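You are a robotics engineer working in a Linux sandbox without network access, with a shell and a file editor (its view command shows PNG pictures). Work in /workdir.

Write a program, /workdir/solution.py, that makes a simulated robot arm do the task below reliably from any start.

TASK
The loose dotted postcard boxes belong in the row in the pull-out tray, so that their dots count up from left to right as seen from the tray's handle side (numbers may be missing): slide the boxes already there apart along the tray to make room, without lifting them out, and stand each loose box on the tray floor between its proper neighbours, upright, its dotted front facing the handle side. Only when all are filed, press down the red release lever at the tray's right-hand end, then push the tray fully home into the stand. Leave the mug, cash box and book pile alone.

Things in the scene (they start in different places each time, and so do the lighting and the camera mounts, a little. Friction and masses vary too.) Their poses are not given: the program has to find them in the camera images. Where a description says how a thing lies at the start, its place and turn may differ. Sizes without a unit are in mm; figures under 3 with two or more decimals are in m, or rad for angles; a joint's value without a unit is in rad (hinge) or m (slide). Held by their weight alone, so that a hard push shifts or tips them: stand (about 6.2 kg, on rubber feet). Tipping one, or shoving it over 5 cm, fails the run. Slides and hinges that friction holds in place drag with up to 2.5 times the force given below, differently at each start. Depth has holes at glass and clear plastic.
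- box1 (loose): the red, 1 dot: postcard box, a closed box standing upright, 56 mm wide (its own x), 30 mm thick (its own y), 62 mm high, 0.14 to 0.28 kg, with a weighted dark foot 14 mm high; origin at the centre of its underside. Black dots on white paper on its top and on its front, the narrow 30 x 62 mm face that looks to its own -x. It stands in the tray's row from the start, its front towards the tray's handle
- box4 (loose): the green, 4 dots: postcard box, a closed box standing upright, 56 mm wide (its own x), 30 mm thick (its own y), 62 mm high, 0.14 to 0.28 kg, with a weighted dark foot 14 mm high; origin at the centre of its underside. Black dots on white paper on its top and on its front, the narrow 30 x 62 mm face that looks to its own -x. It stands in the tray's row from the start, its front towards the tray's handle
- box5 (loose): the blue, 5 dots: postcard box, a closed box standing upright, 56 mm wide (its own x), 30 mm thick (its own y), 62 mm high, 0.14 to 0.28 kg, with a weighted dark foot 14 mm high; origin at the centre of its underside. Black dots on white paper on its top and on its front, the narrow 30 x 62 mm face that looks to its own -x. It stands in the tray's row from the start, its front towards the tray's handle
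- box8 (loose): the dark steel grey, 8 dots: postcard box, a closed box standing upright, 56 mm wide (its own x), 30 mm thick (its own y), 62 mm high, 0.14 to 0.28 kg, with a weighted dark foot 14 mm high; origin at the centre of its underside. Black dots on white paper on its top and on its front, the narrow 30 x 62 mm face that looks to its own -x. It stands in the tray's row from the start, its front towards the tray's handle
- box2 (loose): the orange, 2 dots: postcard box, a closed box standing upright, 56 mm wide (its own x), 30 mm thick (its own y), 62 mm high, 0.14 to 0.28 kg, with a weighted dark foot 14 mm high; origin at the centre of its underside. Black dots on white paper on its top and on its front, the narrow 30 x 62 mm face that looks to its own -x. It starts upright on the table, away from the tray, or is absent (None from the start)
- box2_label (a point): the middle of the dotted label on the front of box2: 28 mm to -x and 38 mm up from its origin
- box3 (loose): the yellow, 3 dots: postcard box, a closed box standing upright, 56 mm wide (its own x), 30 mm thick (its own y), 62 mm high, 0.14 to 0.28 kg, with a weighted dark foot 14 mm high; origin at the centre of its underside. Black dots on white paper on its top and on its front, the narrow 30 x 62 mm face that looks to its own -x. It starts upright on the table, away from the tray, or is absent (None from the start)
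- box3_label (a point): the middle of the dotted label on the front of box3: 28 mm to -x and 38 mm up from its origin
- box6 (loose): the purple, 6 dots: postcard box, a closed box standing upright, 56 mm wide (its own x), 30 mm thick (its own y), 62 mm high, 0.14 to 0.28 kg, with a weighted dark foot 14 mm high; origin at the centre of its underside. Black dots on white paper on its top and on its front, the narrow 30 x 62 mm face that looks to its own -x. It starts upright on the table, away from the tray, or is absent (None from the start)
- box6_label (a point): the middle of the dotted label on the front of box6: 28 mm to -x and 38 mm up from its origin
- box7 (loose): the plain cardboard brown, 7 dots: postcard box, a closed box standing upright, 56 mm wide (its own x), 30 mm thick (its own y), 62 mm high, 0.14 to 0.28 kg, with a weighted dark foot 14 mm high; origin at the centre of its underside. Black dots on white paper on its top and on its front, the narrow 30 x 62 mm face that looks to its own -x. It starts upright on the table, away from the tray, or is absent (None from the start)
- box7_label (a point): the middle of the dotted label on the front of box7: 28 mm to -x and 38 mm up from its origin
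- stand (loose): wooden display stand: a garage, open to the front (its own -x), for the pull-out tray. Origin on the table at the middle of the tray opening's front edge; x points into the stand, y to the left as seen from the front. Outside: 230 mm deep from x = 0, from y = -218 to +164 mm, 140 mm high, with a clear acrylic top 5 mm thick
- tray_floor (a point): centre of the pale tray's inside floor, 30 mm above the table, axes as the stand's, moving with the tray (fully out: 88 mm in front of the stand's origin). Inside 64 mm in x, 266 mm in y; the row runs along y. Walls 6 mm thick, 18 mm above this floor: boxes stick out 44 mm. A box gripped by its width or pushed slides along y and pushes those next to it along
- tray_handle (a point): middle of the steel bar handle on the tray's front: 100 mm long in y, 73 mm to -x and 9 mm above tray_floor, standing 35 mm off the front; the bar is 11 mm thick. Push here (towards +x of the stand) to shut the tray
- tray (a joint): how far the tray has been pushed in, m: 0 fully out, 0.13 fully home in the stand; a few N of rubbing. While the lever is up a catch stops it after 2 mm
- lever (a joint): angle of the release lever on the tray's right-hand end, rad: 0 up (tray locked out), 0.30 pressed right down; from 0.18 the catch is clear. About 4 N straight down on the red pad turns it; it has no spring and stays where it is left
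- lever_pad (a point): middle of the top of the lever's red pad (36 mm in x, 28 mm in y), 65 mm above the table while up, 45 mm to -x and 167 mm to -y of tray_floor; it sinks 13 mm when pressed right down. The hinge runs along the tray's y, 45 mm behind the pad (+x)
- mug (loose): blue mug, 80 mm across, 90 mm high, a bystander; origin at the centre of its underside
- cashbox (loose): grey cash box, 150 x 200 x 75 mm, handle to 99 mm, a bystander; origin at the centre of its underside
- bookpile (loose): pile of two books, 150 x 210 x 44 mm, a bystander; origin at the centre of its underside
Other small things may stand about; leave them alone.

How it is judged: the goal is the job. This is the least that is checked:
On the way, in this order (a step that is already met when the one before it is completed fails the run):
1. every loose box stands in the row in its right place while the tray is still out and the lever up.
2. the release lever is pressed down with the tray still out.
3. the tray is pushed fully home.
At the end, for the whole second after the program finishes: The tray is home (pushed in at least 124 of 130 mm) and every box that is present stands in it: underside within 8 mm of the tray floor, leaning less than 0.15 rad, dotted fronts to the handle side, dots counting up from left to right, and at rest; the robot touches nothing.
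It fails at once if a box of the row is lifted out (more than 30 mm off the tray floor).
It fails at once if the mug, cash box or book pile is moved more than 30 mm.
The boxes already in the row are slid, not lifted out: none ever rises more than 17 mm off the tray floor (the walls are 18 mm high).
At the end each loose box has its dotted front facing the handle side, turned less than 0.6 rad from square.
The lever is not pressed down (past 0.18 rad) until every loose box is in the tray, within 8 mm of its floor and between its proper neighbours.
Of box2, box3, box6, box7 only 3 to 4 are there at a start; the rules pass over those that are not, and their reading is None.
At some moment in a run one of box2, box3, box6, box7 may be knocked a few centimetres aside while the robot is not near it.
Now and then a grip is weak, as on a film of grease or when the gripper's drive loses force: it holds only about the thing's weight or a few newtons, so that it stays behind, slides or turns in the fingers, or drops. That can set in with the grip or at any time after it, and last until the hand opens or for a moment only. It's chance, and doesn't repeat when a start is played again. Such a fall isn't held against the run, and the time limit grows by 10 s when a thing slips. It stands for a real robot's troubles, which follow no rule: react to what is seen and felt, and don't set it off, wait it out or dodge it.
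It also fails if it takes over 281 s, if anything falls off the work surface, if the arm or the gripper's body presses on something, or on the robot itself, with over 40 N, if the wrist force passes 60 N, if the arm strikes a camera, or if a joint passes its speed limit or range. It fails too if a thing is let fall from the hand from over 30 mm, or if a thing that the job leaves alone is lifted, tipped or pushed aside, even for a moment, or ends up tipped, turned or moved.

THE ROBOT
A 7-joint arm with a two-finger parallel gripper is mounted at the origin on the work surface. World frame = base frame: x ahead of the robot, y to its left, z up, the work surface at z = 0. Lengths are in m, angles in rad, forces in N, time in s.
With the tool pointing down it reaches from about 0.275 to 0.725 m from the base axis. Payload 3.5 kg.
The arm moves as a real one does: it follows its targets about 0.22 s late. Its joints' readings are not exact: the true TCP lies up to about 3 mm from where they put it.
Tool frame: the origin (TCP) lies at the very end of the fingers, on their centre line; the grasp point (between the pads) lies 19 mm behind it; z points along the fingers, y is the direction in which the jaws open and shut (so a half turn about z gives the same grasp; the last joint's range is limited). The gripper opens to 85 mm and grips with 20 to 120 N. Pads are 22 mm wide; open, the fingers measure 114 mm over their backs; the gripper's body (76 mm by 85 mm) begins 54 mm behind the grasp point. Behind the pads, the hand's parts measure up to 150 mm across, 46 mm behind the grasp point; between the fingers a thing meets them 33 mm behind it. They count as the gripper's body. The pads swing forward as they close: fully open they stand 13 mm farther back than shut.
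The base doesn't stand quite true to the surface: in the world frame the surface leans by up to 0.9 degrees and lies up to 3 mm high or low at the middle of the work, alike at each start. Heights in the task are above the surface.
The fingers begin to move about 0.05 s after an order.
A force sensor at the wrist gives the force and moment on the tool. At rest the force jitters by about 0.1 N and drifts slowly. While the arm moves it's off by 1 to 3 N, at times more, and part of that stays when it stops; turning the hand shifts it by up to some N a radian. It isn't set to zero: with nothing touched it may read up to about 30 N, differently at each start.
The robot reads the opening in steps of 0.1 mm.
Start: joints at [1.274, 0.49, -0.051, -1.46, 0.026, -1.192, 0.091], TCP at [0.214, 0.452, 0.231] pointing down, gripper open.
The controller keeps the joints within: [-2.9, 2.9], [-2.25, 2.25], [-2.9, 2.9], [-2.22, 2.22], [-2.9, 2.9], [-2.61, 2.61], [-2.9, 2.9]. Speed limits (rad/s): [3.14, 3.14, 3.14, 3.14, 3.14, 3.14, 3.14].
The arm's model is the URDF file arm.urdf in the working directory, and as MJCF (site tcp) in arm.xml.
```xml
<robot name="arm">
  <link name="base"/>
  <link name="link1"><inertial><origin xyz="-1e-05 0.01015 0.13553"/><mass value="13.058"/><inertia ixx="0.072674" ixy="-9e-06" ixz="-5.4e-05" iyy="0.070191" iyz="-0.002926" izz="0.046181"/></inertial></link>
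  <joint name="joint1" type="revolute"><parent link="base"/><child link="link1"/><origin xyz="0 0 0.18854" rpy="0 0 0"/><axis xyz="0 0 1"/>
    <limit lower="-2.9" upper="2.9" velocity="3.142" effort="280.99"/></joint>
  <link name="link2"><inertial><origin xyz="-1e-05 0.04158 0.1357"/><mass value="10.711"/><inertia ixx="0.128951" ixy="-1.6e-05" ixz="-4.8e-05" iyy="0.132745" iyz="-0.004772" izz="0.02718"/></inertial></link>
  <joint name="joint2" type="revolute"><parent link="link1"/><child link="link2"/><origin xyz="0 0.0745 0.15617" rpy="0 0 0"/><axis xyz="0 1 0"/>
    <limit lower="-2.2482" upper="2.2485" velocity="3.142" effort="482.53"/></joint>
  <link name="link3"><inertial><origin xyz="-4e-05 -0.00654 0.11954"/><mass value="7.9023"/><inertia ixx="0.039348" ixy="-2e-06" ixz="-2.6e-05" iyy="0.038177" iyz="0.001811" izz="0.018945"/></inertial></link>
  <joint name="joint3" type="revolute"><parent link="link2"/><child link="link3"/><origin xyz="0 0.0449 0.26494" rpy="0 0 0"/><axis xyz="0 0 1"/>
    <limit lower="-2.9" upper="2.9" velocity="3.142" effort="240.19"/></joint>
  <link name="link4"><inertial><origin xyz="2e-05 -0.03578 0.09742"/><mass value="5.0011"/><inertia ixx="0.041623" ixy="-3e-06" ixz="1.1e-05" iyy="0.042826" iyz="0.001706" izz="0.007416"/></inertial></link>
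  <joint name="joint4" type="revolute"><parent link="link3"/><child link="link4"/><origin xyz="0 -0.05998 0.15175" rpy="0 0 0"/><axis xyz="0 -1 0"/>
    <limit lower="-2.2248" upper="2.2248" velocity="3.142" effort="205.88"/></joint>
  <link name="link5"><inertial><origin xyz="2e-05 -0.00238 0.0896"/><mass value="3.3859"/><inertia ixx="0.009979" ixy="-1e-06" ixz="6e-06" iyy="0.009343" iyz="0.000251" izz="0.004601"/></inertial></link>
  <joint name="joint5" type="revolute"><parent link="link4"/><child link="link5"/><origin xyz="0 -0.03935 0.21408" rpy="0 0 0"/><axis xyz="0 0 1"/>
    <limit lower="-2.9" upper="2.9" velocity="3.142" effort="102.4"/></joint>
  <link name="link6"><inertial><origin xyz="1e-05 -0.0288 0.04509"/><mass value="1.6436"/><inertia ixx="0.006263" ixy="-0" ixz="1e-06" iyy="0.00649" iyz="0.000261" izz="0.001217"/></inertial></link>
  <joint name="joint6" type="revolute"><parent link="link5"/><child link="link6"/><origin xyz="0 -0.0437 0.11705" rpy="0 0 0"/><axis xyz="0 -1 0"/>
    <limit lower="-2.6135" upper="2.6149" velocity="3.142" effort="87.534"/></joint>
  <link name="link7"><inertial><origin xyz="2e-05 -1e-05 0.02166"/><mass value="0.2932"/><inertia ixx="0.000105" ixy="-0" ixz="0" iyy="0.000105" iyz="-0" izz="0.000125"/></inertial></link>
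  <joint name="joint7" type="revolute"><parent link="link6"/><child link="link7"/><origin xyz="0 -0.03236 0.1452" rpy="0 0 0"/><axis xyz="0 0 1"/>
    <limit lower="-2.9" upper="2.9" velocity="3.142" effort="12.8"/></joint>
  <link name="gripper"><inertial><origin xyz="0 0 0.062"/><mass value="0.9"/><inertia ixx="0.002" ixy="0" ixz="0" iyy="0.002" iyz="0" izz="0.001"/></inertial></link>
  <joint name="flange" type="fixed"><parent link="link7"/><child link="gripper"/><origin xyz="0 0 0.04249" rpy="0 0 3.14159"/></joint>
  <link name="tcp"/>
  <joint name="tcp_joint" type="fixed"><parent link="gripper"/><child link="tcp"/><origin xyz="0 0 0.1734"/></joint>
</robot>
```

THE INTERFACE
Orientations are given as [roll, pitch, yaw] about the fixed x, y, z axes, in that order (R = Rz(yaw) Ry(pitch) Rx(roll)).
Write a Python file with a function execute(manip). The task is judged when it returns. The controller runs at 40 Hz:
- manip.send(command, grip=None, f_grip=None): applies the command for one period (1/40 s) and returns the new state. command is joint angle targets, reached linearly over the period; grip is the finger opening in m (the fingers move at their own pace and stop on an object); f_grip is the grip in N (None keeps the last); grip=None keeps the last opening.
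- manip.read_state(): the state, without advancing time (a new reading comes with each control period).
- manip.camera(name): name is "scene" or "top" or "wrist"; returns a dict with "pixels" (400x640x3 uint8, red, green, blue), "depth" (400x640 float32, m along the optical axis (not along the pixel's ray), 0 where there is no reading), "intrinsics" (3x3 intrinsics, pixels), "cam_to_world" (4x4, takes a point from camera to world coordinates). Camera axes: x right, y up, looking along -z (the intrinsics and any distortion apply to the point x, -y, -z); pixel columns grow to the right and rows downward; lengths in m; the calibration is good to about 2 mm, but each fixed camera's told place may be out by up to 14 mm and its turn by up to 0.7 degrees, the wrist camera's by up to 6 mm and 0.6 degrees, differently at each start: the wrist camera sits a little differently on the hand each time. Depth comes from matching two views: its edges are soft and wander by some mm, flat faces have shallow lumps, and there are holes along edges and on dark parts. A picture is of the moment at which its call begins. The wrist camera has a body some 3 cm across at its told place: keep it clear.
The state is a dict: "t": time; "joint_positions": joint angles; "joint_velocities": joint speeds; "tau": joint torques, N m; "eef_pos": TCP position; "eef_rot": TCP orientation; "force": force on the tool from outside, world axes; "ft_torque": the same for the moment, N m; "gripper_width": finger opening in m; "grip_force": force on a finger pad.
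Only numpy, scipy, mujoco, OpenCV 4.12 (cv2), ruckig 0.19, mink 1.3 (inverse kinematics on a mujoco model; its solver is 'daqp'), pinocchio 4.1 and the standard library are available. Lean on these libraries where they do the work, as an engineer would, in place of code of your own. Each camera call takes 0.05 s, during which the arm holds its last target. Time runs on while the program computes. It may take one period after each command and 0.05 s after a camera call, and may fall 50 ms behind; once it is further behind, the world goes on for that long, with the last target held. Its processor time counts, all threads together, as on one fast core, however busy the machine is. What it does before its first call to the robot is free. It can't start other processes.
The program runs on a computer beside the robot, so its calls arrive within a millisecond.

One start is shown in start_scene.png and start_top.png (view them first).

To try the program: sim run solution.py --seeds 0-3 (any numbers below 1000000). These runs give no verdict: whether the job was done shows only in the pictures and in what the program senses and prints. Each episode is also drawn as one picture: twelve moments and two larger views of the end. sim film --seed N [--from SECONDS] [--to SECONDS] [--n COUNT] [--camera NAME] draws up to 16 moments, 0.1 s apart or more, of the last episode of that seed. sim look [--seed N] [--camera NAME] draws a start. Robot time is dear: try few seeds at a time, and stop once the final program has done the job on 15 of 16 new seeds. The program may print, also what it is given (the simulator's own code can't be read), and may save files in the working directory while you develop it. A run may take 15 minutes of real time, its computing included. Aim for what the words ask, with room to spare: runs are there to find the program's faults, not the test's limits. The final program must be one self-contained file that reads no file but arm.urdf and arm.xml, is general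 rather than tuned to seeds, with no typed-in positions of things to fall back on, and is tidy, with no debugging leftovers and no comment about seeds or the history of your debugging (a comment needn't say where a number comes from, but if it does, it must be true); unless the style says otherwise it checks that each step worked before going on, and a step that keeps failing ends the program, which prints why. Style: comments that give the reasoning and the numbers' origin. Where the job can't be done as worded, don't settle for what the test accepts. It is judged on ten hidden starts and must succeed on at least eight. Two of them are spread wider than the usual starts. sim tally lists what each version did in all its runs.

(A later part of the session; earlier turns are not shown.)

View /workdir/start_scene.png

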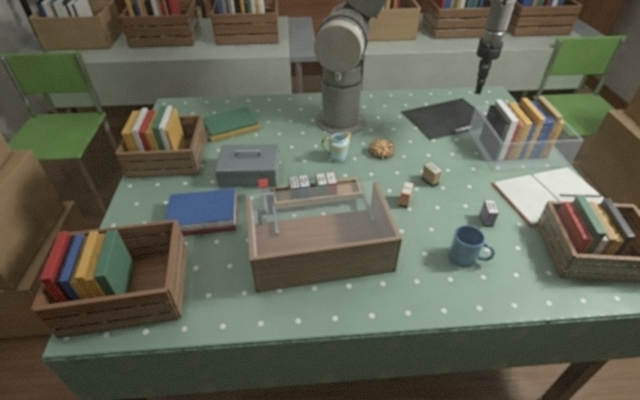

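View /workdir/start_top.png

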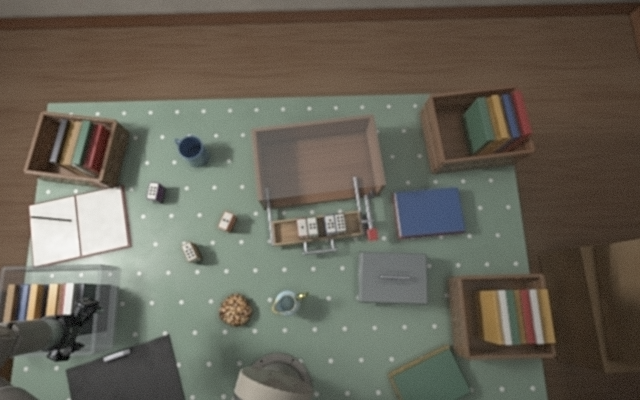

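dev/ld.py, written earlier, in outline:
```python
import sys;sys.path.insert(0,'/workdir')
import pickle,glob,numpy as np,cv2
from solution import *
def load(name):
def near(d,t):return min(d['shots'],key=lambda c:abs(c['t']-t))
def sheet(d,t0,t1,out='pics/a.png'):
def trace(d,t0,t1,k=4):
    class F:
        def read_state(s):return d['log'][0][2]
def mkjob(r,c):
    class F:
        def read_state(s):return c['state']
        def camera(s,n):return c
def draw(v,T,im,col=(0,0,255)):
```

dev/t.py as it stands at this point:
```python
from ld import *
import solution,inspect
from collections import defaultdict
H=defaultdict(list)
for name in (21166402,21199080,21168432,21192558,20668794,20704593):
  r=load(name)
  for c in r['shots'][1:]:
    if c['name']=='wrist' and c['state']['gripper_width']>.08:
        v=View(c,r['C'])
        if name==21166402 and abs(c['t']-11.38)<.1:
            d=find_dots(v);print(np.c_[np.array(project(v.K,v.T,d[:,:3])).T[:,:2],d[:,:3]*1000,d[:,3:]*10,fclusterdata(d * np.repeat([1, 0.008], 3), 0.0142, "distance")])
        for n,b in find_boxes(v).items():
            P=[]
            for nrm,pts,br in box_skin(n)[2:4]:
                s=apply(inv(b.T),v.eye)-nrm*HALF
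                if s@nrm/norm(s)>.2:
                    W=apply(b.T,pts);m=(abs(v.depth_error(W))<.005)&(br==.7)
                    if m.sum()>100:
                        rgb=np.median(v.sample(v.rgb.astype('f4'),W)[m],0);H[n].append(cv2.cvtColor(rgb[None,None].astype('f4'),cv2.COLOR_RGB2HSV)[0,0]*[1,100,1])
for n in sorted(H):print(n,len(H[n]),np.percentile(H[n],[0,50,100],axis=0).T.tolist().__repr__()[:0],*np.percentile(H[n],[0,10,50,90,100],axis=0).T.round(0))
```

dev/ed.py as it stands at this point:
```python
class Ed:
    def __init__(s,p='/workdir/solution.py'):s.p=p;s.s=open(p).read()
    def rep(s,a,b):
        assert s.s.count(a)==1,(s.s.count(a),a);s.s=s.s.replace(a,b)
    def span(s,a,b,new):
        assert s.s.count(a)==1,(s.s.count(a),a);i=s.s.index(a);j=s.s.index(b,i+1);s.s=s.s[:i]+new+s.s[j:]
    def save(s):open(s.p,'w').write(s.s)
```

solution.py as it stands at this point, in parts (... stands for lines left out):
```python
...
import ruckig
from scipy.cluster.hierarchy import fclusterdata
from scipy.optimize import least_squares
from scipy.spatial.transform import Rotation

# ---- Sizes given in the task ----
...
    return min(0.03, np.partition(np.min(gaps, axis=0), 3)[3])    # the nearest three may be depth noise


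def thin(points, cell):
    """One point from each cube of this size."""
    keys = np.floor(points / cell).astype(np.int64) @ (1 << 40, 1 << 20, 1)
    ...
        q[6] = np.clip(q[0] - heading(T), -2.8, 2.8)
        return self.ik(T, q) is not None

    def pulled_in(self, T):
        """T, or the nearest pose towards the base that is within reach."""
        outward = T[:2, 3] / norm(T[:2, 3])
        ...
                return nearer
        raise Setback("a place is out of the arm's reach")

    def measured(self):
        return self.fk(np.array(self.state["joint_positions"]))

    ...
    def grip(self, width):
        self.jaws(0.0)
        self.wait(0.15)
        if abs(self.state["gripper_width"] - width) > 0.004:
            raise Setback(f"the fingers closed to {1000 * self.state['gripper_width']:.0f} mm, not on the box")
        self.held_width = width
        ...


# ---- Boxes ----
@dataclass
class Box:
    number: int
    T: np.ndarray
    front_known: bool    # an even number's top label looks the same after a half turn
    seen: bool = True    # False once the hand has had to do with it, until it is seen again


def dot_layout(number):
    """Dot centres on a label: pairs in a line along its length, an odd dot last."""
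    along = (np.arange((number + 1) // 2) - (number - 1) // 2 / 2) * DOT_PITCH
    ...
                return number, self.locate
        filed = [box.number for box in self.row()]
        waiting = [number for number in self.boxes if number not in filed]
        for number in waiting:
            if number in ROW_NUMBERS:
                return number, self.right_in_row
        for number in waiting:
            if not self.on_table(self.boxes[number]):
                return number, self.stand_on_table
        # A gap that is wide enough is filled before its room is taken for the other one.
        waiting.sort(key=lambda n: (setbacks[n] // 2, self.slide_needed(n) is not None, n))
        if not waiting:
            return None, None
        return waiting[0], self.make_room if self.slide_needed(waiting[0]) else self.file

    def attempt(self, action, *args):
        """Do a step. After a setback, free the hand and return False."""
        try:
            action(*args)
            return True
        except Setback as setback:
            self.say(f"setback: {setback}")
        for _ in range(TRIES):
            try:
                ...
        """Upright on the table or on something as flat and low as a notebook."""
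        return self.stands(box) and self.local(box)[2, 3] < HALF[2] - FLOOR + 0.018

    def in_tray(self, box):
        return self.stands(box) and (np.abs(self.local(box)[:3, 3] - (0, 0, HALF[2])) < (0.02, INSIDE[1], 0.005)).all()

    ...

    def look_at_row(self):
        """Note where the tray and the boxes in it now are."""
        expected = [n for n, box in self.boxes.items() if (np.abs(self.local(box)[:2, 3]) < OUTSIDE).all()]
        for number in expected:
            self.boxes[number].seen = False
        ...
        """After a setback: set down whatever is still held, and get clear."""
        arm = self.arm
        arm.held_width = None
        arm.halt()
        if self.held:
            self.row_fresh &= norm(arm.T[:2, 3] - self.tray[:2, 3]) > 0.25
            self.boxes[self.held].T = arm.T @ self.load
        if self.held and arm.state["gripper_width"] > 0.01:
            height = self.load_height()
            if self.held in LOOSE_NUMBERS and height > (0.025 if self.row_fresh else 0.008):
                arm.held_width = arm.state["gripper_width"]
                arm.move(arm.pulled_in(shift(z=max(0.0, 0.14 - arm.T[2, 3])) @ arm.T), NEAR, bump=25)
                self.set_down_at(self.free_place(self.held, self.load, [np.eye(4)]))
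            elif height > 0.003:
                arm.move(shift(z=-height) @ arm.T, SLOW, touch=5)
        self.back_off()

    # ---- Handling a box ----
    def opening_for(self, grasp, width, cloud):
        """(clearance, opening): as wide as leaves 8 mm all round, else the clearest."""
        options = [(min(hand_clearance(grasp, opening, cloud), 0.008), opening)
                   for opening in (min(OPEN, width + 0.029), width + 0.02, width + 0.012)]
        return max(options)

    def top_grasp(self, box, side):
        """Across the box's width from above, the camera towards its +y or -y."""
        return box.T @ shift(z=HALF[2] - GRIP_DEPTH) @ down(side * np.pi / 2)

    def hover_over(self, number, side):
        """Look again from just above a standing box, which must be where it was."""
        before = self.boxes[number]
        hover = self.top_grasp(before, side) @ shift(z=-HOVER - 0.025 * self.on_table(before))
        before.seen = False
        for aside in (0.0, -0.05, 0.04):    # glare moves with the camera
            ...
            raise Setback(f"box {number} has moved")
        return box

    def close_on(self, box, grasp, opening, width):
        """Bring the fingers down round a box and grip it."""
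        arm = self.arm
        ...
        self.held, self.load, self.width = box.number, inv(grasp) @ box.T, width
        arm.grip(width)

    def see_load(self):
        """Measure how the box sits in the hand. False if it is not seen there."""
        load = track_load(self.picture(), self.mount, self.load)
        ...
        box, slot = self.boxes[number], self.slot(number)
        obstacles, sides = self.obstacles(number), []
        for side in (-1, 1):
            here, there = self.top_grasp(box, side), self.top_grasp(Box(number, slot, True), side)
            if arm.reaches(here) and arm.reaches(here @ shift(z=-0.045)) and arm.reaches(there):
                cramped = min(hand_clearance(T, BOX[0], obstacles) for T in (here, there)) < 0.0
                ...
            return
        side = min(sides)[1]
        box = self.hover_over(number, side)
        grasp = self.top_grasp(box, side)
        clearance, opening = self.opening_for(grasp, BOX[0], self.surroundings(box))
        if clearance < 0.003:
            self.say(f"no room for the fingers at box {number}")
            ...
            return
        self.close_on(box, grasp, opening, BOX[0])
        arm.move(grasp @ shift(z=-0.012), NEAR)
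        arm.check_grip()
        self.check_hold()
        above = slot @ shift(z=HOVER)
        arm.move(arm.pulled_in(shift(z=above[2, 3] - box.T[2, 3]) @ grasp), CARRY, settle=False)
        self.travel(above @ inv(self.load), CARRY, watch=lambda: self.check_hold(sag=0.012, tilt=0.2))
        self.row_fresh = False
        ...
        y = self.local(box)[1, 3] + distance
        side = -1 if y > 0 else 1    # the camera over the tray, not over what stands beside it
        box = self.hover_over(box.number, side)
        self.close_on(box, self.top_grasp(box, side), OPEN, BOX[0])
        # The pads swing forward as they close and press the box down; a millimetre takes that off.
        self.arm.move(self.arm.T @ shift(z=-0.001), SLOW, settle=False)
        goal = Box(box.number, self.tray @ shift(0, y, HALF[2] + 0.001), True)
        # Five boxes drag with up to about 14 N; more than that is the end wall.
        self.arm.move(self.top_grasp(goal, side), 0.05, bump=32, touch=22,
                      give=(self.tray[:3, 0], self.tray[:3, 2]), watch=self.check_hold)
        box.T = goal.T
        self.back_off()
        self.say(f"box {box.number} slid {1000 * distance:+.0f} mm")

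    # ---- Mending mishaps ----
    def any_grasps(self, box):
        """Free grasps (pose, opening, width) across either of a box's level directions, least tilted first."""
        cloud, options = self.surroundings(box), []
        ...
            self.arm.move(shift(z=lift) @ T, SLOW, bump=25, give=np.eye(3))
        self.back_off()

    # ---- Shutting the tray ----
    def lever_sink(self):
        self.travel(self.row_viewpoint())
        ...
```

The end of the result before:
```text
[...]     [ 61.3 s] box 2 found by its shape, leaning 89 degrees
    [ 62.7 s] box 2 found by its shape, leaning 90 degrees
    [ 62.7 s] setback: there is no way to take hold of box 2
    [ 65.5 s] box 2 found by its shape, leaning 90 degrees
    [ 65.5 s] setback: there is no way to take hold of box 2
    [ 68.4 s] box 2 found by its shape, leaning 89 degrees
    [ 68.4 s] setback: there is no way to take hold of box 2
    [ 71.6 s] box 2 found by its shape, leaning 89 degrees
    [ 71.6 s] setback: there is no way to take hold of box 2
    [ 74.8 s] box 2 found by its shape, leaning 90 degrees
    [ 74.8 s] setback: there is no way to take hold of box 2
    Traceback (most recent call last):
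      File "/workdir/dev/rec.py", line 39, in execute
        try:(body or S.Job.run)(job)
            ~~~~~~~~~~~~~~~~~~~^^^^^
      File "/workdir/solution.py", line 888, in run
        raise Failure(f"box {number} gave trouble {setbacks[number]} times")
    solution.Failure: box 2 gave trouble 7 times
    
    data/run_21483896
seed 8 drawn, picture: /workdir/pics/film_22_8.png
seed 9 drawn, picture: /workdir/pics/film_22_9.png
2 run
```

```bash
cd /workdir; cat > dev/cases.py <<'E'
from ld import *
def case(name,t,n):
    r=load(name);B={}
    for c in r['shots'][1:]:
        if c['name']=='wrist' and c['state']['gripper_width']>.08 and c['t']<t+.05:
            if c['t']>t-30 or c['t']<15:
                j=mkjob(r,c);j.boxes=B;found=j.look();last=c
    if n not in found:j.boxes[n]=j.see_tumbled(n,j.view.eye*[1,1,0])
    return j,last
CASES=[(21492911,80.2,6),(21467499,57.1,2),(21471344,43.0,2),(21483896,62.7,2)]
E
cat > dev/t.py <<'E'
from cases import *
ims=[]
for name,t,n in CASES:
    j,c=case(name,t,n);b=j.boxes[n];im=c['pixels'][:,:,::-1].copy();draw(j.view,b.T,im);ims.append(im)
    print(c['t'],j.local(b)[:3,3]*1000,j.local(b)[:3,:3].T.tolist().__repr__()[:0],*j.local(b)[:3,:3].T,b.T[:3,3]*1000,[(round(np.degrees(np.arccos(-g[2,2]))),o,w) for g,o,w in j.any_grasps(b)])
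tile(ims,n=2)
E
python3 dev/t.py
```

View /workdir/pics/a.png

```text
80.2 [-74.8 179.  -15.3]  [-0.2  1.  -0. ] [ 0. -0. -1.] [-1.  -0.2 -0. ] [489.1  -0.6  18.6] [(1, 0.085, np.float64(0.056)), (14, 0.085, np.float64(0.056)), (29, 0.085, np.float64(0.056)), (29, 0.085, np.float64(0.056))]
Traceback (most recent call last):
  File "/workdir/dev/t.py", line 4, in <module>
    j,c=case(name,t,n);b=j.boxes[n];im=c['pixels'][:,:,::-1].copy();draw(j.view,b.T,im);ims.append(im)
                                                                                ^^^
AttributeError: 'NoneType' object has no attribute 'T'
```

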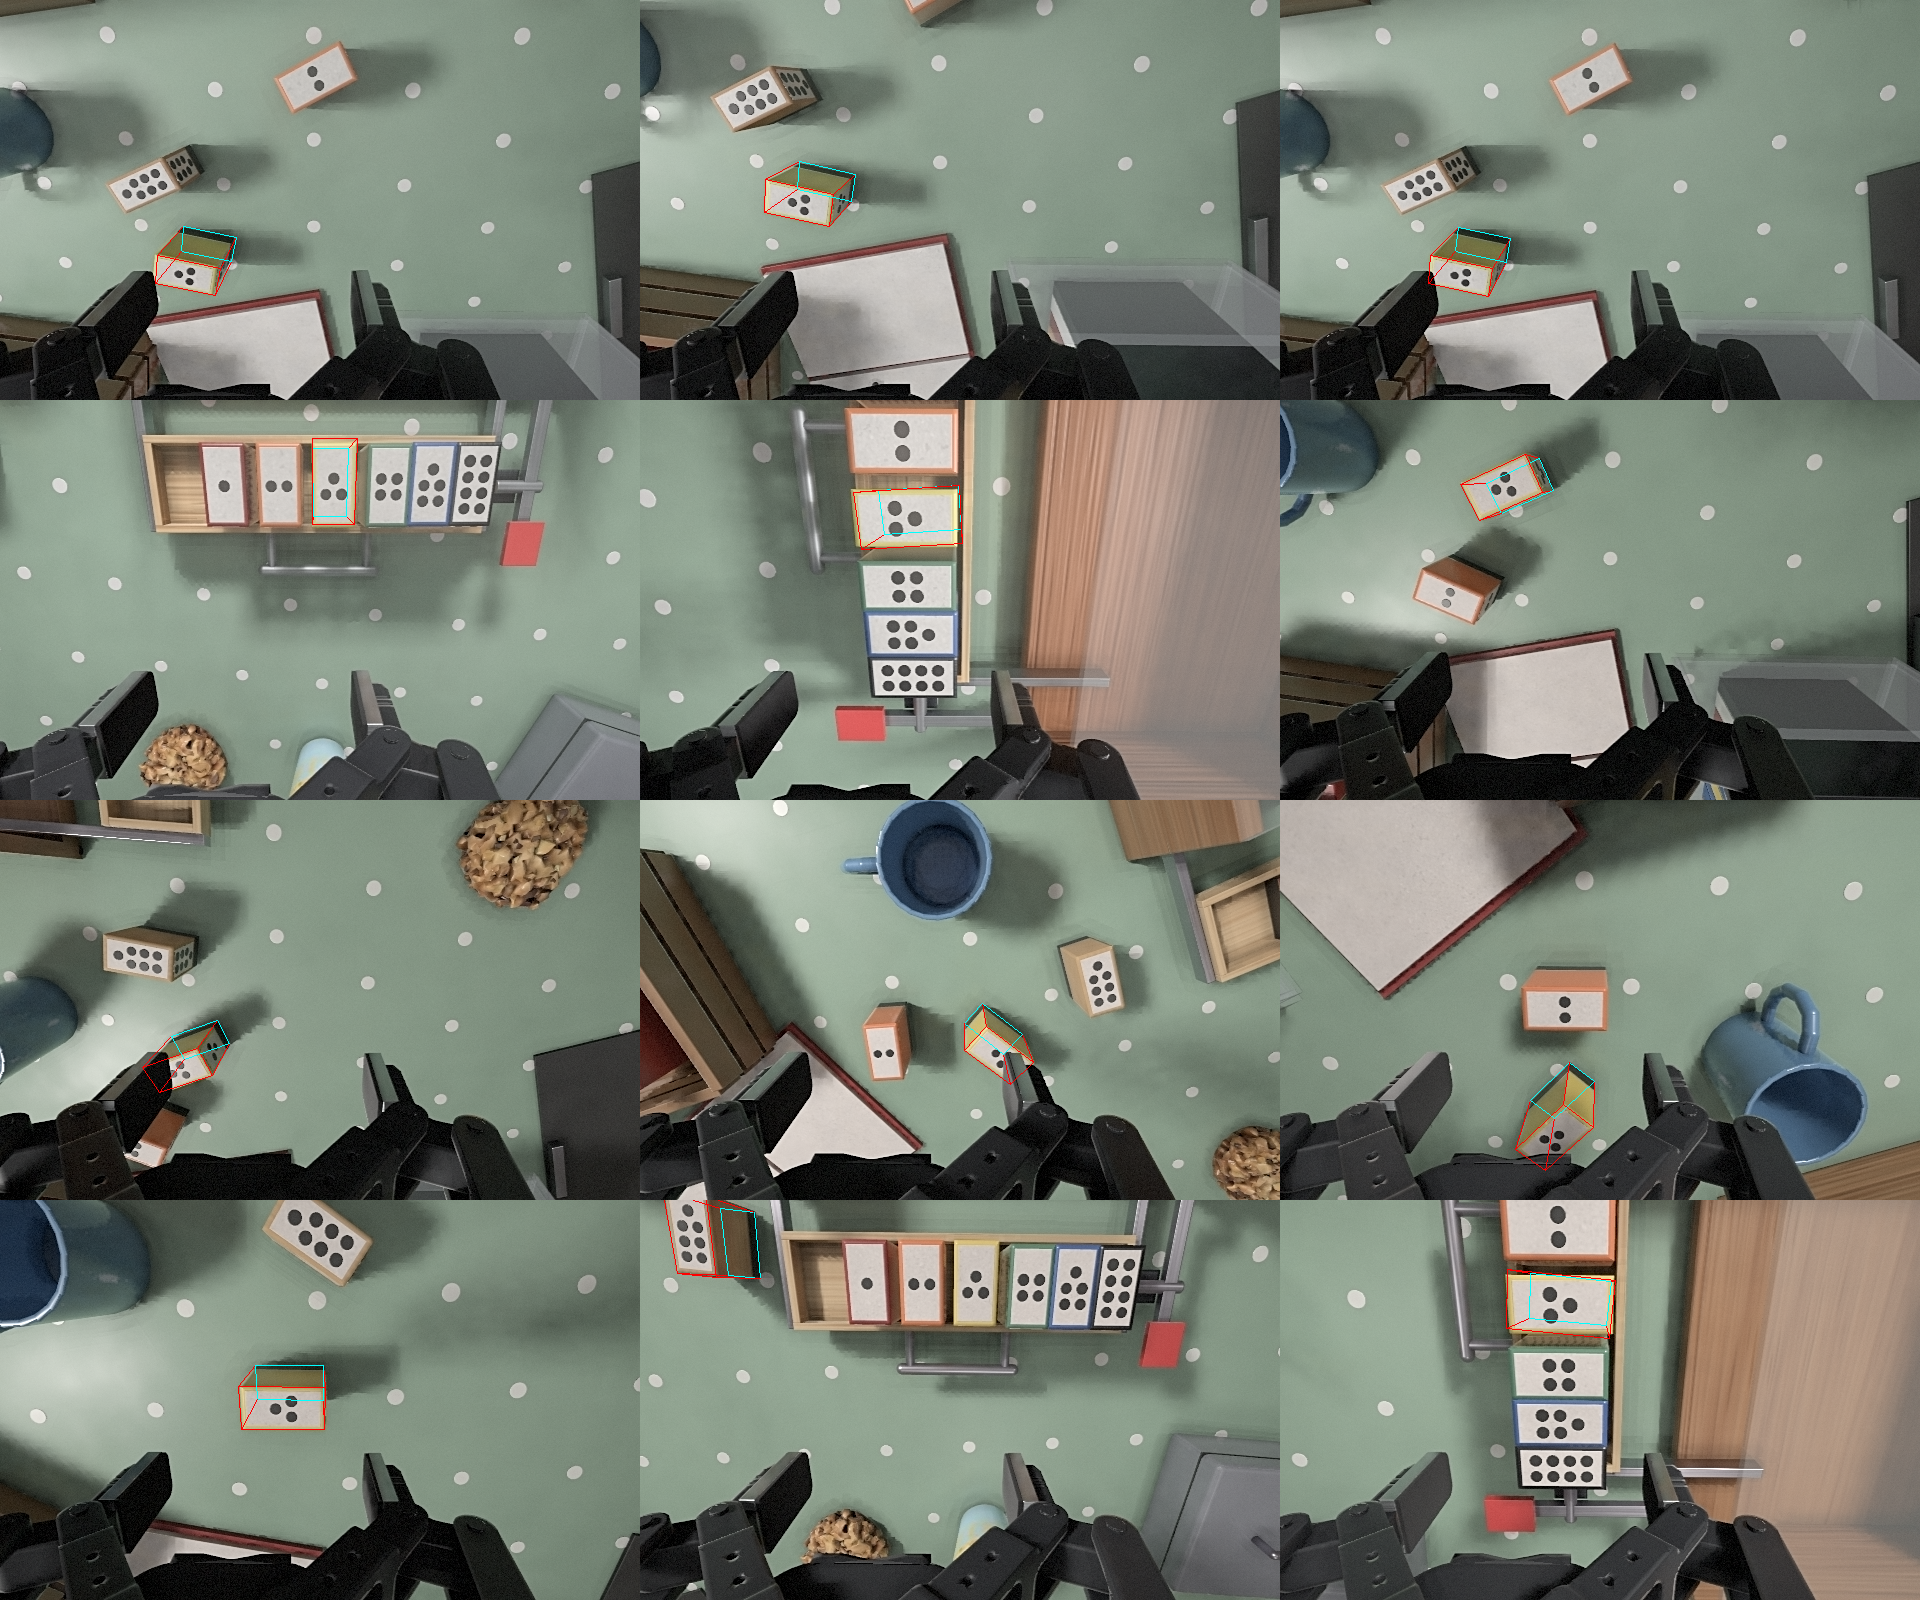

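```bash
cd /workdir; sed -i 's/^CASES=.*/CASES=[(21492911,80.2,6),(21467499,57.1,2),(21471344,43.0,2),(21483896,62.7,2)]/; s/j.see_tumbled(n,j.view.eye\*\[1,1,0\])/j.see_tumbled(n,j.view.eye*[1,1,0]) or print("none",last["t"]) or B[n]/' dev/cases.py; python3 dev/t.py
```

View /workdir/pics/a.png

```text
80.2 [-74.8 179.  -15.3]  [-0.2  1.  -0. ] [ 0. -0. -1.] [-1.  -0.2 -0. ] [489.1  -0.6  18.6] [(1, 0.085, np.float64(0.056)), (14, 0.085, np.float64(0.056)), (29, 0.085, np.float64(0.056)), (29, 0.085, np.float64(0.056))]
none 55.4667
55.4667 [-36.8 241.5   0.7]  [ 1.  -0.1  0. ] [ 0.1  1.  -0. ] [-0.  0.  1.] [479.  243.6  30. ] [(1, 0.085, np.float64(0.056)), (1, 0.085, np.float64(0.056)), (14, 0.085, np.float64(0.056)), (16, 0.085, np.float64(0.056)), (16, 0.085, np.float64(0.056)), (14, 0.085, np.float64(0.056)), (29, 0.085, np.float64(0.056)), (31, 0.085, np.float64(0.056)), (31, 0.085, np.float64(0.056)), (29, 0.085, np.float64(0.056)), (41, 0.085, np.float64(0.056)), (43, 0.085, np.float64(0.056)), (43, 0.085, np.float64(0.056)), (41, 0.085, np.float64(0.056))]
43.0 [ 1.  94.6 38.6]  [-0.9  0.1  0.3] [-0.1 -1.   0. ] [ 0.3 -0.   0.9] [569.   -6.7  69.6] []
62.7333 [ 0.  47.1 15. ]  [-1.   0.2  0. ] [-0.  0. -1.] [-0.2 -1.  -0. ] [ 561.6 -176.8   46.5] [(1, 0.085, np.float64(0.056)), (1, 0.085, np.float64(0.056)), (16, 0.085, np.float64(0.056)), (14, 0.085, np.float64(0.056)), (14, 0.085, np.float64(0.056)), (16, 0.085, np.float64(0.056))]
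```

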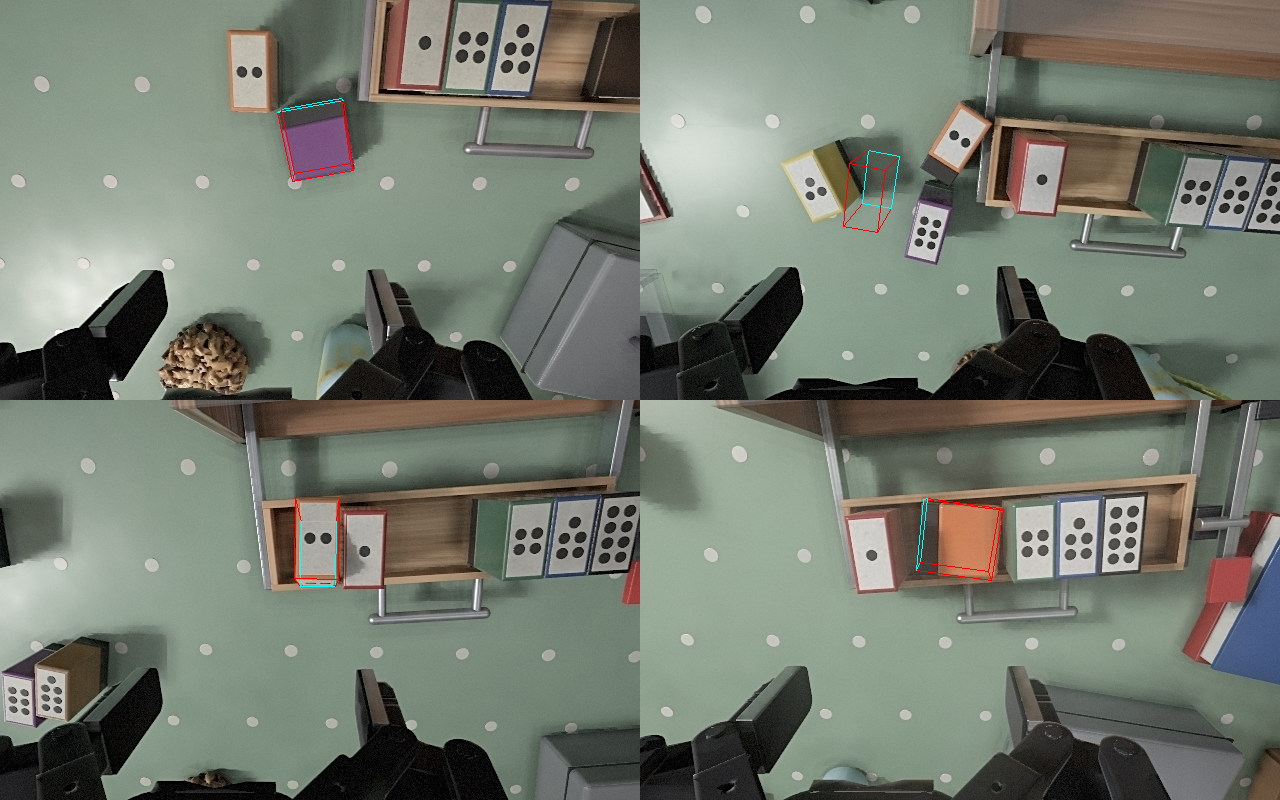

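```bash
cd /workdir; cat > dev/e.py <<'E'
from ed import Ed
e=Ed()
e.span('    def pulled_in(','    def measured(','''    def within_reach(self, T):
        """T, or the nearest pose towards or away from the base that the arm reaches."""
        outward = T[:2, 3] / norm(T[:2, 3]) * (-1 if norm((T @ shift(z=-0.36))[:2, 3]) > 0.5 else 1)    # by the wrist
        for distance in np.arange(0, 0.1, 0.012):
            if self.reaches(moved := shift(*distance * outward) @ T):
                return moved
        raise Setback("a place is out of the arm's reach")

''')
e.s=e.s.replace('pulled_in','within_reach')
e.rep('''def dot_layout(number):''','''@dataclass
class Grasp:
    T: np.ndarray        # the tool's pose
    load: np.ndarray     # the box's pose in the tool frame once the pads have squared it
    width: float         # the size that is gripped
    opening: float = OPEN


def dot_layout(number):''')
e.rep("abs(self.state[\"gripper_width\"] - width) > 0.004:","not -0.004 < self.state[\"gripper_width\"] - width < 0.01:    # a box held askew is wider")
e.span('    def opening_for(','    def top_grasp(','''    def fit_opening(self, grasp, box, cloud):
        """Choose the widest opening that leaves 8 mm all round, else the clearest. False if none is clear."""
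        span = np.abs(grasp.T[:3, 1] @ box.T[:3, :3]) @ BOX
        openings = np.minimum(span + np.array([0.029, 0.02, 0.012]), OPEN)
        clearance, grasp.opening = max((min(hand_clearance(grasp.T, o, cloud), 0.008), o) for o in openings)
        return clearance > 0.0025 and grasp.opening > span + 0.008

''')
e.rep('''        return box.T @ shift(z=HALF[2] - GRIP_DEPTH) @ down(side * np.pi / 2)
''','''        hand = shift(z=HALF[2] - GRIP_DEPTH) @ down(side * np.pi / 2)
        return Grasp(pose @ hand, inv(hand), BOX[0])
''')
e.rep('''    def top_grasp(self, box, side):
        """Across the box's width from above,''','''    @staticmethod
    def top_grasp(pose, side):
        """Across the width of a box at this pose, from above,''')
e.rep("self.top_grasp(before, side) @","self.top_grasp(before.T, side).T @")
e.span('    def close_on(','    def see_load(','''    def close_on(self, box, grasp):
        """Bring the fingers down round a box and grip it."""
        arm = self.arm
        arm.opening = grasp.opening
        arm.move(arm.within_reach(grasp.T @ shift(z=-0.045)), 2 * NEAR)
        box.seen = False
        self.row_fresh &= self.on_table(box)
        arm.move(grasp.T, NEAR, bump=8)
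        self.held, self.load, self.width = box.number, grasp.load, grasp.width
        arm.grip(grasp.width)

''')
e.rep("here, there = self.top_grasp(box, side), self.top_grasp(Box(number, slot, True), side)","here, there = self.top_grasp(box.T, side).T, self.top_grasp(slot, side).T")
e.span('        grasp = self.top_grasp(box, side)\n        clearance','        arm.check_grip()','''        grasp = self.top_grasp(box.T, side)
        if not self.fit_opening(grasp, box, self.surroundings(box)):
            self.say(f"no room for the fingers at box {number}")
            self.stand_on_table(number)
            return
        self.close_on(box, grasp)
        arm.move(grasp.T @ shift(z=-0.012), NEAR)
''')
e.rep("shift(z=above[2, 3] - box.T[2, 3]) @ grasp)","shift(z=above[2, 3] - box.T[2, 3]) @ grasp.T)")
e.rep("self.close_on(box, self.top_grasp(box, side), OPEN, BOX[0])","self.close_on(box, self.top_grasp(box.T, side))")
e.rep("goal = Box(box.number, self.tray @ shift(0, y, HALF[2] + 0.001), True)","goal = self.tray @ shift(0, y, HALF[2] + 0.001)")
e.rep("self.arm.move(self.top_grasp(goal, side), 0.05","self.arm.move(self.top_grasp(goal, side).T, 0.05")
e.rep("        box.T = goal.T\n","        box.T = goal\n")
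e.span('    def any_grasps(','    # ---- Shutting the tray','''    @staticmethod
    def release_tilt(load):
        """(quarter turns still to make, tool tilt) for setting down a box held like this as near upright as can be."""
        upright = np.arctan2(load[0, 2], -load[2, 2])
        for quarters in (0, 1, -1, 2):
            # Beyond these tilts the camera or the wrist meets the table. A box let go on its edge,
            # leaning under 0.35 rad, rocks onto its base: even without its weighted foot it would up to 0.45.
            wanted = wrap(upright - quarters * np.pi / 2)
            tilt = np.clip(wanted, -0.85, 1.25)
            if abs(tilt - wanted) < 0.35:
                return abs(quarters), tilt

    def any_grasps(self, box):
        """Free grasps of a box in any attitude, those that set it upright with the least tilting first."""
        up, centre, options = self.table[:3, 2], box.T[:3, 3], []
        for axis, sign, tilt, levelling in product((0, 1), (1, -1), np.radians(range(-45, 46, 15)), (0, 0.5, 1)):
            jaw = sign * box.T[:3, axis]
            slope = np.arcsin(np.clip(jaw @ up, -1, 1))
            # The jaws may be more level than the box is: closing squares it.
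            if abs(slope) < 0.8 and (levelling == 0 or 0.08 < levelling * abs(slope) < 0.4):
                square = frame(centre, jaw, -up) @ turn("y", np.pi / 2) @ turn("z", np.pi / 2)
                hand = square @ turn("x", levelling * slope) @ turn("y", tilt)
                load = inv(square @ turn("y", tilt)) @ box.T
                quarters, release = self.release_tilt(load)
                cost = 3 * quarters + max(abs(tilt), abs(release)) + 2 * levelling * abs(slope) + 0.1 * axis
                options.append((cost + 0.05 * abs(heading(hand) - heading(self.arm.T)), hand, load, BOX[axis]))
        cloud = self.surroundings(box)
        for _, hand, load, width in sorted(options, key=lambda option: option[0]):
            if not (self.arm.reaches(hand) and self.arm.reaches(hand @ shift(z=-0.05))):
                continue
            behind = np.abs(load[2, :3]) @ HALF
            sideways = np.abs(load[0, :3]) @ HALF - 0.012
            # The box's rearmost corner must stay short of the palm, 52 mm behind the TCP.
            for aside, depth in product((0, sideways, -sideways), (0.04, 0.032, 0.024, 0.017)):
                offset = shift(aside, 0, depth - behind)
                grasp = Grasp(hand @ offset, inv(offset) @ load, width)
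                if (block_distance(apply(inv(grasp.load), np.array([0, 0, -0.016])), -HALF, HALF) < 0
                        and hand_lowest(inv(self.table) @ grasp.T, width) > 0.004
                        and self.fit_opening(grasp, box, cloud)):
                    yield grasp
                    break

    def free_place(self, number, load):
        """Box pose on open table, in easy reach, at which a box held like this can be set down; or None."""
        obstacles = self.obstacles(number)
        flat = thin(obstacles * (1, 1, 0), 0.012)[:, :2]
        polar = grid(np.arange(0.42, 0.63, 0.03), np.arange(-0.9, 0.9, 0.06)).reshape(-1, 2)
        places = polar[:, :1] * np.c_[np.cos(polar[:, 1]), np.sin(polar[:, 1])]
        room = KDTree(flat).query(places)[0]
        cost = norm(places - self.boxes[number].T[:2, 3], axis=1) - 8 * np.minimum(room, 0.1)
        rest = down(0) @ turn("y", self.release_tilt(load)[1]) @ load
        rest[:3, 3] = 0, 0, np.abs(rest[2, :3]) @ HALF
        if hand_lowest(rest @ inv(load), self.arm.state["gripper_width"] if self.held else BOX[1]) < 0.002:
            return None
        for k in [k for k in np.argsort(cost) if room[k] > 0.055][:25]:
            # The hand tilts farthest when it does so across the arm's direction.
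            yaws = polar[k, 1] + np.add.outer((0, 0.4, -0.4), (np.pi / 2, -np.pi / 2))
            for yaw in np.concatenate([sorted(pair, key=lambda y: abs(y - heading(self.arm.T))) for pair in yaws]):
                place = self.table @ shift(*places[k]) @ turn("z", yaw) @ rest
                T = place @ inv(load)
                if (hand_clearance(T, OPEN, obstacles) > 0.015
                        and all(self.arm.reaches(t) for t in (T, shift(z=0.11) @ T, T @ shift(z=-0.045)))):
                    return place
        return None

    def upright_over(self, T):
        """A pose over T with the hand straight down. The hand travels so: tilted, it reaches only some ways."""
        return self.arm.within_reach(shift(*T[:2, 3], max(T[2, 3], 0.16)) @ down(heading(T)))

    def set_down_at(self, place):
        """Carry the held box to a free place and lower it there."""
        if place is None:
            raise Setback("there is no free place to set the box down")
        above = shift(z=0.11) @ place @ inv(self.load)
        if self.arm.T[2, 2] > -0.99:
            self.arm.move(self.upright_over(self.arm.T), CARRY, settle=False)
        self.travel(self.upright_over(above), CARRY)
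        self.arm.move(above, CARRY)
        self.see_load()
        self.lower_onto(place)
        self.boxes[self.held].T = place

    def approach(self, box, grasp):
        self.travel(self.upright_over(shift(z=0.1) @ grasp.T))
        self.arm.move(self.arm.within_reach(shift(z=0.04) @ grasp.T @ shift(z=-0.045)), CARRY, settle=False)
        self.close_on(box, grasp)

    def close_look(self, number):
        """The box from a fresh picture, which also shows what is round it."""
        if not self.search(number, self.boxes[number].T[:3, 3], 3):
            self.boxes[number].seen = False
            raise Setback(f"box {number} is not where it was")
        return self.boxes[number]

    def stand_on_table(self, number):
        """Pick up a box that is tumbled, misplaced or hemmed in, and set it on open table, upright if one
        grasp can do that."""
        box = self.close_look(number)
        for grasp in self.any_grasps(box):
            if (place := self.free_place(number, grasp.load)) is not None:
                break
        else:
            raise Setback(f"there is no way to take hold of box {number}")
        self.approach(box, grasp)
        self.arm.move(self.arm.within_reach(shift(z=0.07) @ grasp.T), NEAR, bump=20, give=np.eye(3)[:2])
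        self.set_down_at(place)
        self.back_off()
        self.say(f"box {number} set down on open table")

    def right_in_row(self, number):
        """Turn a leaning or skewed box of the row square again, keeping its foot on the tray's floor."""
        box = self.close_look(number)
        box.T = box.T @ turn("z", np.pi * (self.local(box)[0, 0] < 0))
        start, obstacles = self.local(box), self.obstacles(number)
        goal = self.tray @ shift(0, start[1, 3] - start[1, 2] * HALF[1], HALF[2])
        for grasp in self.any_grasps(box):
            end = goal @ inv(grasp.load)
            if grasp.width == BOX[0] and hand_clearance(end, OPEN, obstacles) > 0.003 and self.arm.reaches(end):
                break
        else:
            raise Setback(f"there is no way to take hold of box {number}")
        self.approach(box, grasp)
        for T in straight(grasp.T, end)[1]:
            now = inv(self.tray) @ T @ self.load
            lift = np.abs(now[2, :3]) @ HALF - now[2, 3]
            self.arm.move(shift(z=lift) @ T, SLOW, bump=25, give=np.eye(3))
        self.back_off()

''')
e.rep('''def thin(points, cell):''','''def hand_lowest(T, opening):
    """Height of the hand's lowest corner."""
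    return apply(T, np.array([c for block in hand_blocks(opening) for c in product(*zip(*block))]))[:, 2].min()


def thin(points, cell):''')
e.rep("from scipy.spatial.transform","from scipy.spatial import KDTree\nfrom scipy.spatial.transform")
e.rep("self.free_place(self.held, self.load, [np.eye(4)])","self.free_place(self.held, self.load)")
e.rep('''        arm.halt()
        if self.held:
''','''        arm.halt()
        if self.held:
            arm.jaws(0.0)    # fingers that have lost the box run shut
''')
e.span("        for number in waiting:\n            if not self.on_table","    def attempt(",'''        if not waiting:
            return None, None
        # First whatever is astray in the tray. Else a box that gives trouble lets the others go ahead,
        # and a gap that is wide enough is filled before its room is taken for the other gap.
        number = min(waiting, key=lambda n: (not self.over_tray(self.boxes[n]), setbacks[n] // 2,
                                             self.slide_needed(n) is not None, n))
        if not self.on_table(self.boxes[number]):
            return number, self.stand_on_table
        return number, self.make_room if self.slide_needed(number) else self.file

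''')
e.rep("    def in_tray(self, box):",'''    def over_tray(self, box):
        return (np.abs(self.local(box)[:2, 3]) < OUTSIDE + 0.01).all()

    def in_tray(self, box):''')
e.rep("if (np.abs(self.local(box)[:2, 3]) < OUTSIDE).all()]","if self.over_tray(box)]")
e.save()
E
python3 dev/e.py; sed -i 's/(21467499,57.1,2)/(21467499,54.0,2),(21467499,60.8,2),(21467499,63.3,2)/' dev/cases.py; cat > dev/t.py <<'E'
from cases import *
import time
ims=[]
for name,t,n in CASES:
    j,c=case(name,t,n);b=j.boxes[n];im=c['pixels'][:,:,::-1].copy();draw(j.view,b.T,im);ims.append(im)
    print(c['t'],j.local(b)[:3,3]*1000,*j.local(b)[:3,:3].T,box_evidence(j.view,n,b.T)*1e4)
    t0=time.process_time()
    for g in j.any_grasps(b):
        p=j.free_place(n,g.load)
        print('   %.2fs'%(time.process_time()-t0),'dir',(inv(j.tray)@g.T)[:3,2],'jaw',(inv(j.tray)@g.T)[:3,1],'load',g.load[:3,3]*1000,g.opening,g.width,j.release_tilt(g.load),None if p is None else p[:3,3]*1000)
        if p is not None:break
tile(ims,n=3)
E
python3 dev/t.py
```

View /workdir/pics/a.png

```text
80.2 [-74.8 179.  -15.3] [-0.2  1.  -0. ] [ 0. -0. -1.] [-1.  -0.2 -0. ] 28.622443657786636
   0.06s dir [ 0.5  0.1 -0.9] jaw [ 0.2 -1.   0. ] load [ 0.   0.  -3.6] 0.085 0.056 (0, np.float64(-0.85)) [420.3   0.2  38. ]
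54.0083 [ 14.3 166.4  -2.3] [-0. -0.  1.] [-0.5 -0.9 -0. ] [ 0.9 -0.5  0. ] 7.8358554471916655
60.8167 [ 15.6 166.5  -2.1] [-0. -0.  1.] [-0.5 -0.9 -0. ] [ 0.9 -0.5  0. ] 7.510435399641696
60.8167 [ 15.6 166.5  -2.1] [-0. -0.  1.] [-0.5 -0.9 -0. ] [ 0.9 -0.5  0. ] 7.510435399641696
43.0 [ 1.  94.6 38.6] [-0.9  0.1  0.3] [-0.1 -1.   0. ] [ 0.3 -0.   0.9] 12.731273309414975
   1.25s dir [-0.1  0.3 -1. ] jaw [ 1.  -0.1 -0.2] load [ 0.   0.  -6.1] 0.0781342482134009 0.056 (0, np.float64(0.2734244029182422)) [419.6  25.4  33.4]
62.7333 [ 0.  47.1 15. ] [-1.   0.2  0. ] [-0.  0. -1.] [-0.2 -1.  -0. ] 26.06271909164144
   0.41s dir [ 0.1  0.3 -1. ] jaw [-1.   0.2  0. ] load [21.8  0.  -9.5] 0.085 0.056 (0, np.float64(1.25)) None
   0.80s dir [-0.  0. -1.] jaw [-1.   0.2  0. ] load [ 0.  0. -2.] 0.085 0.056 (0, np.float64(1.25)) [447.1  54.1  35. ]
```

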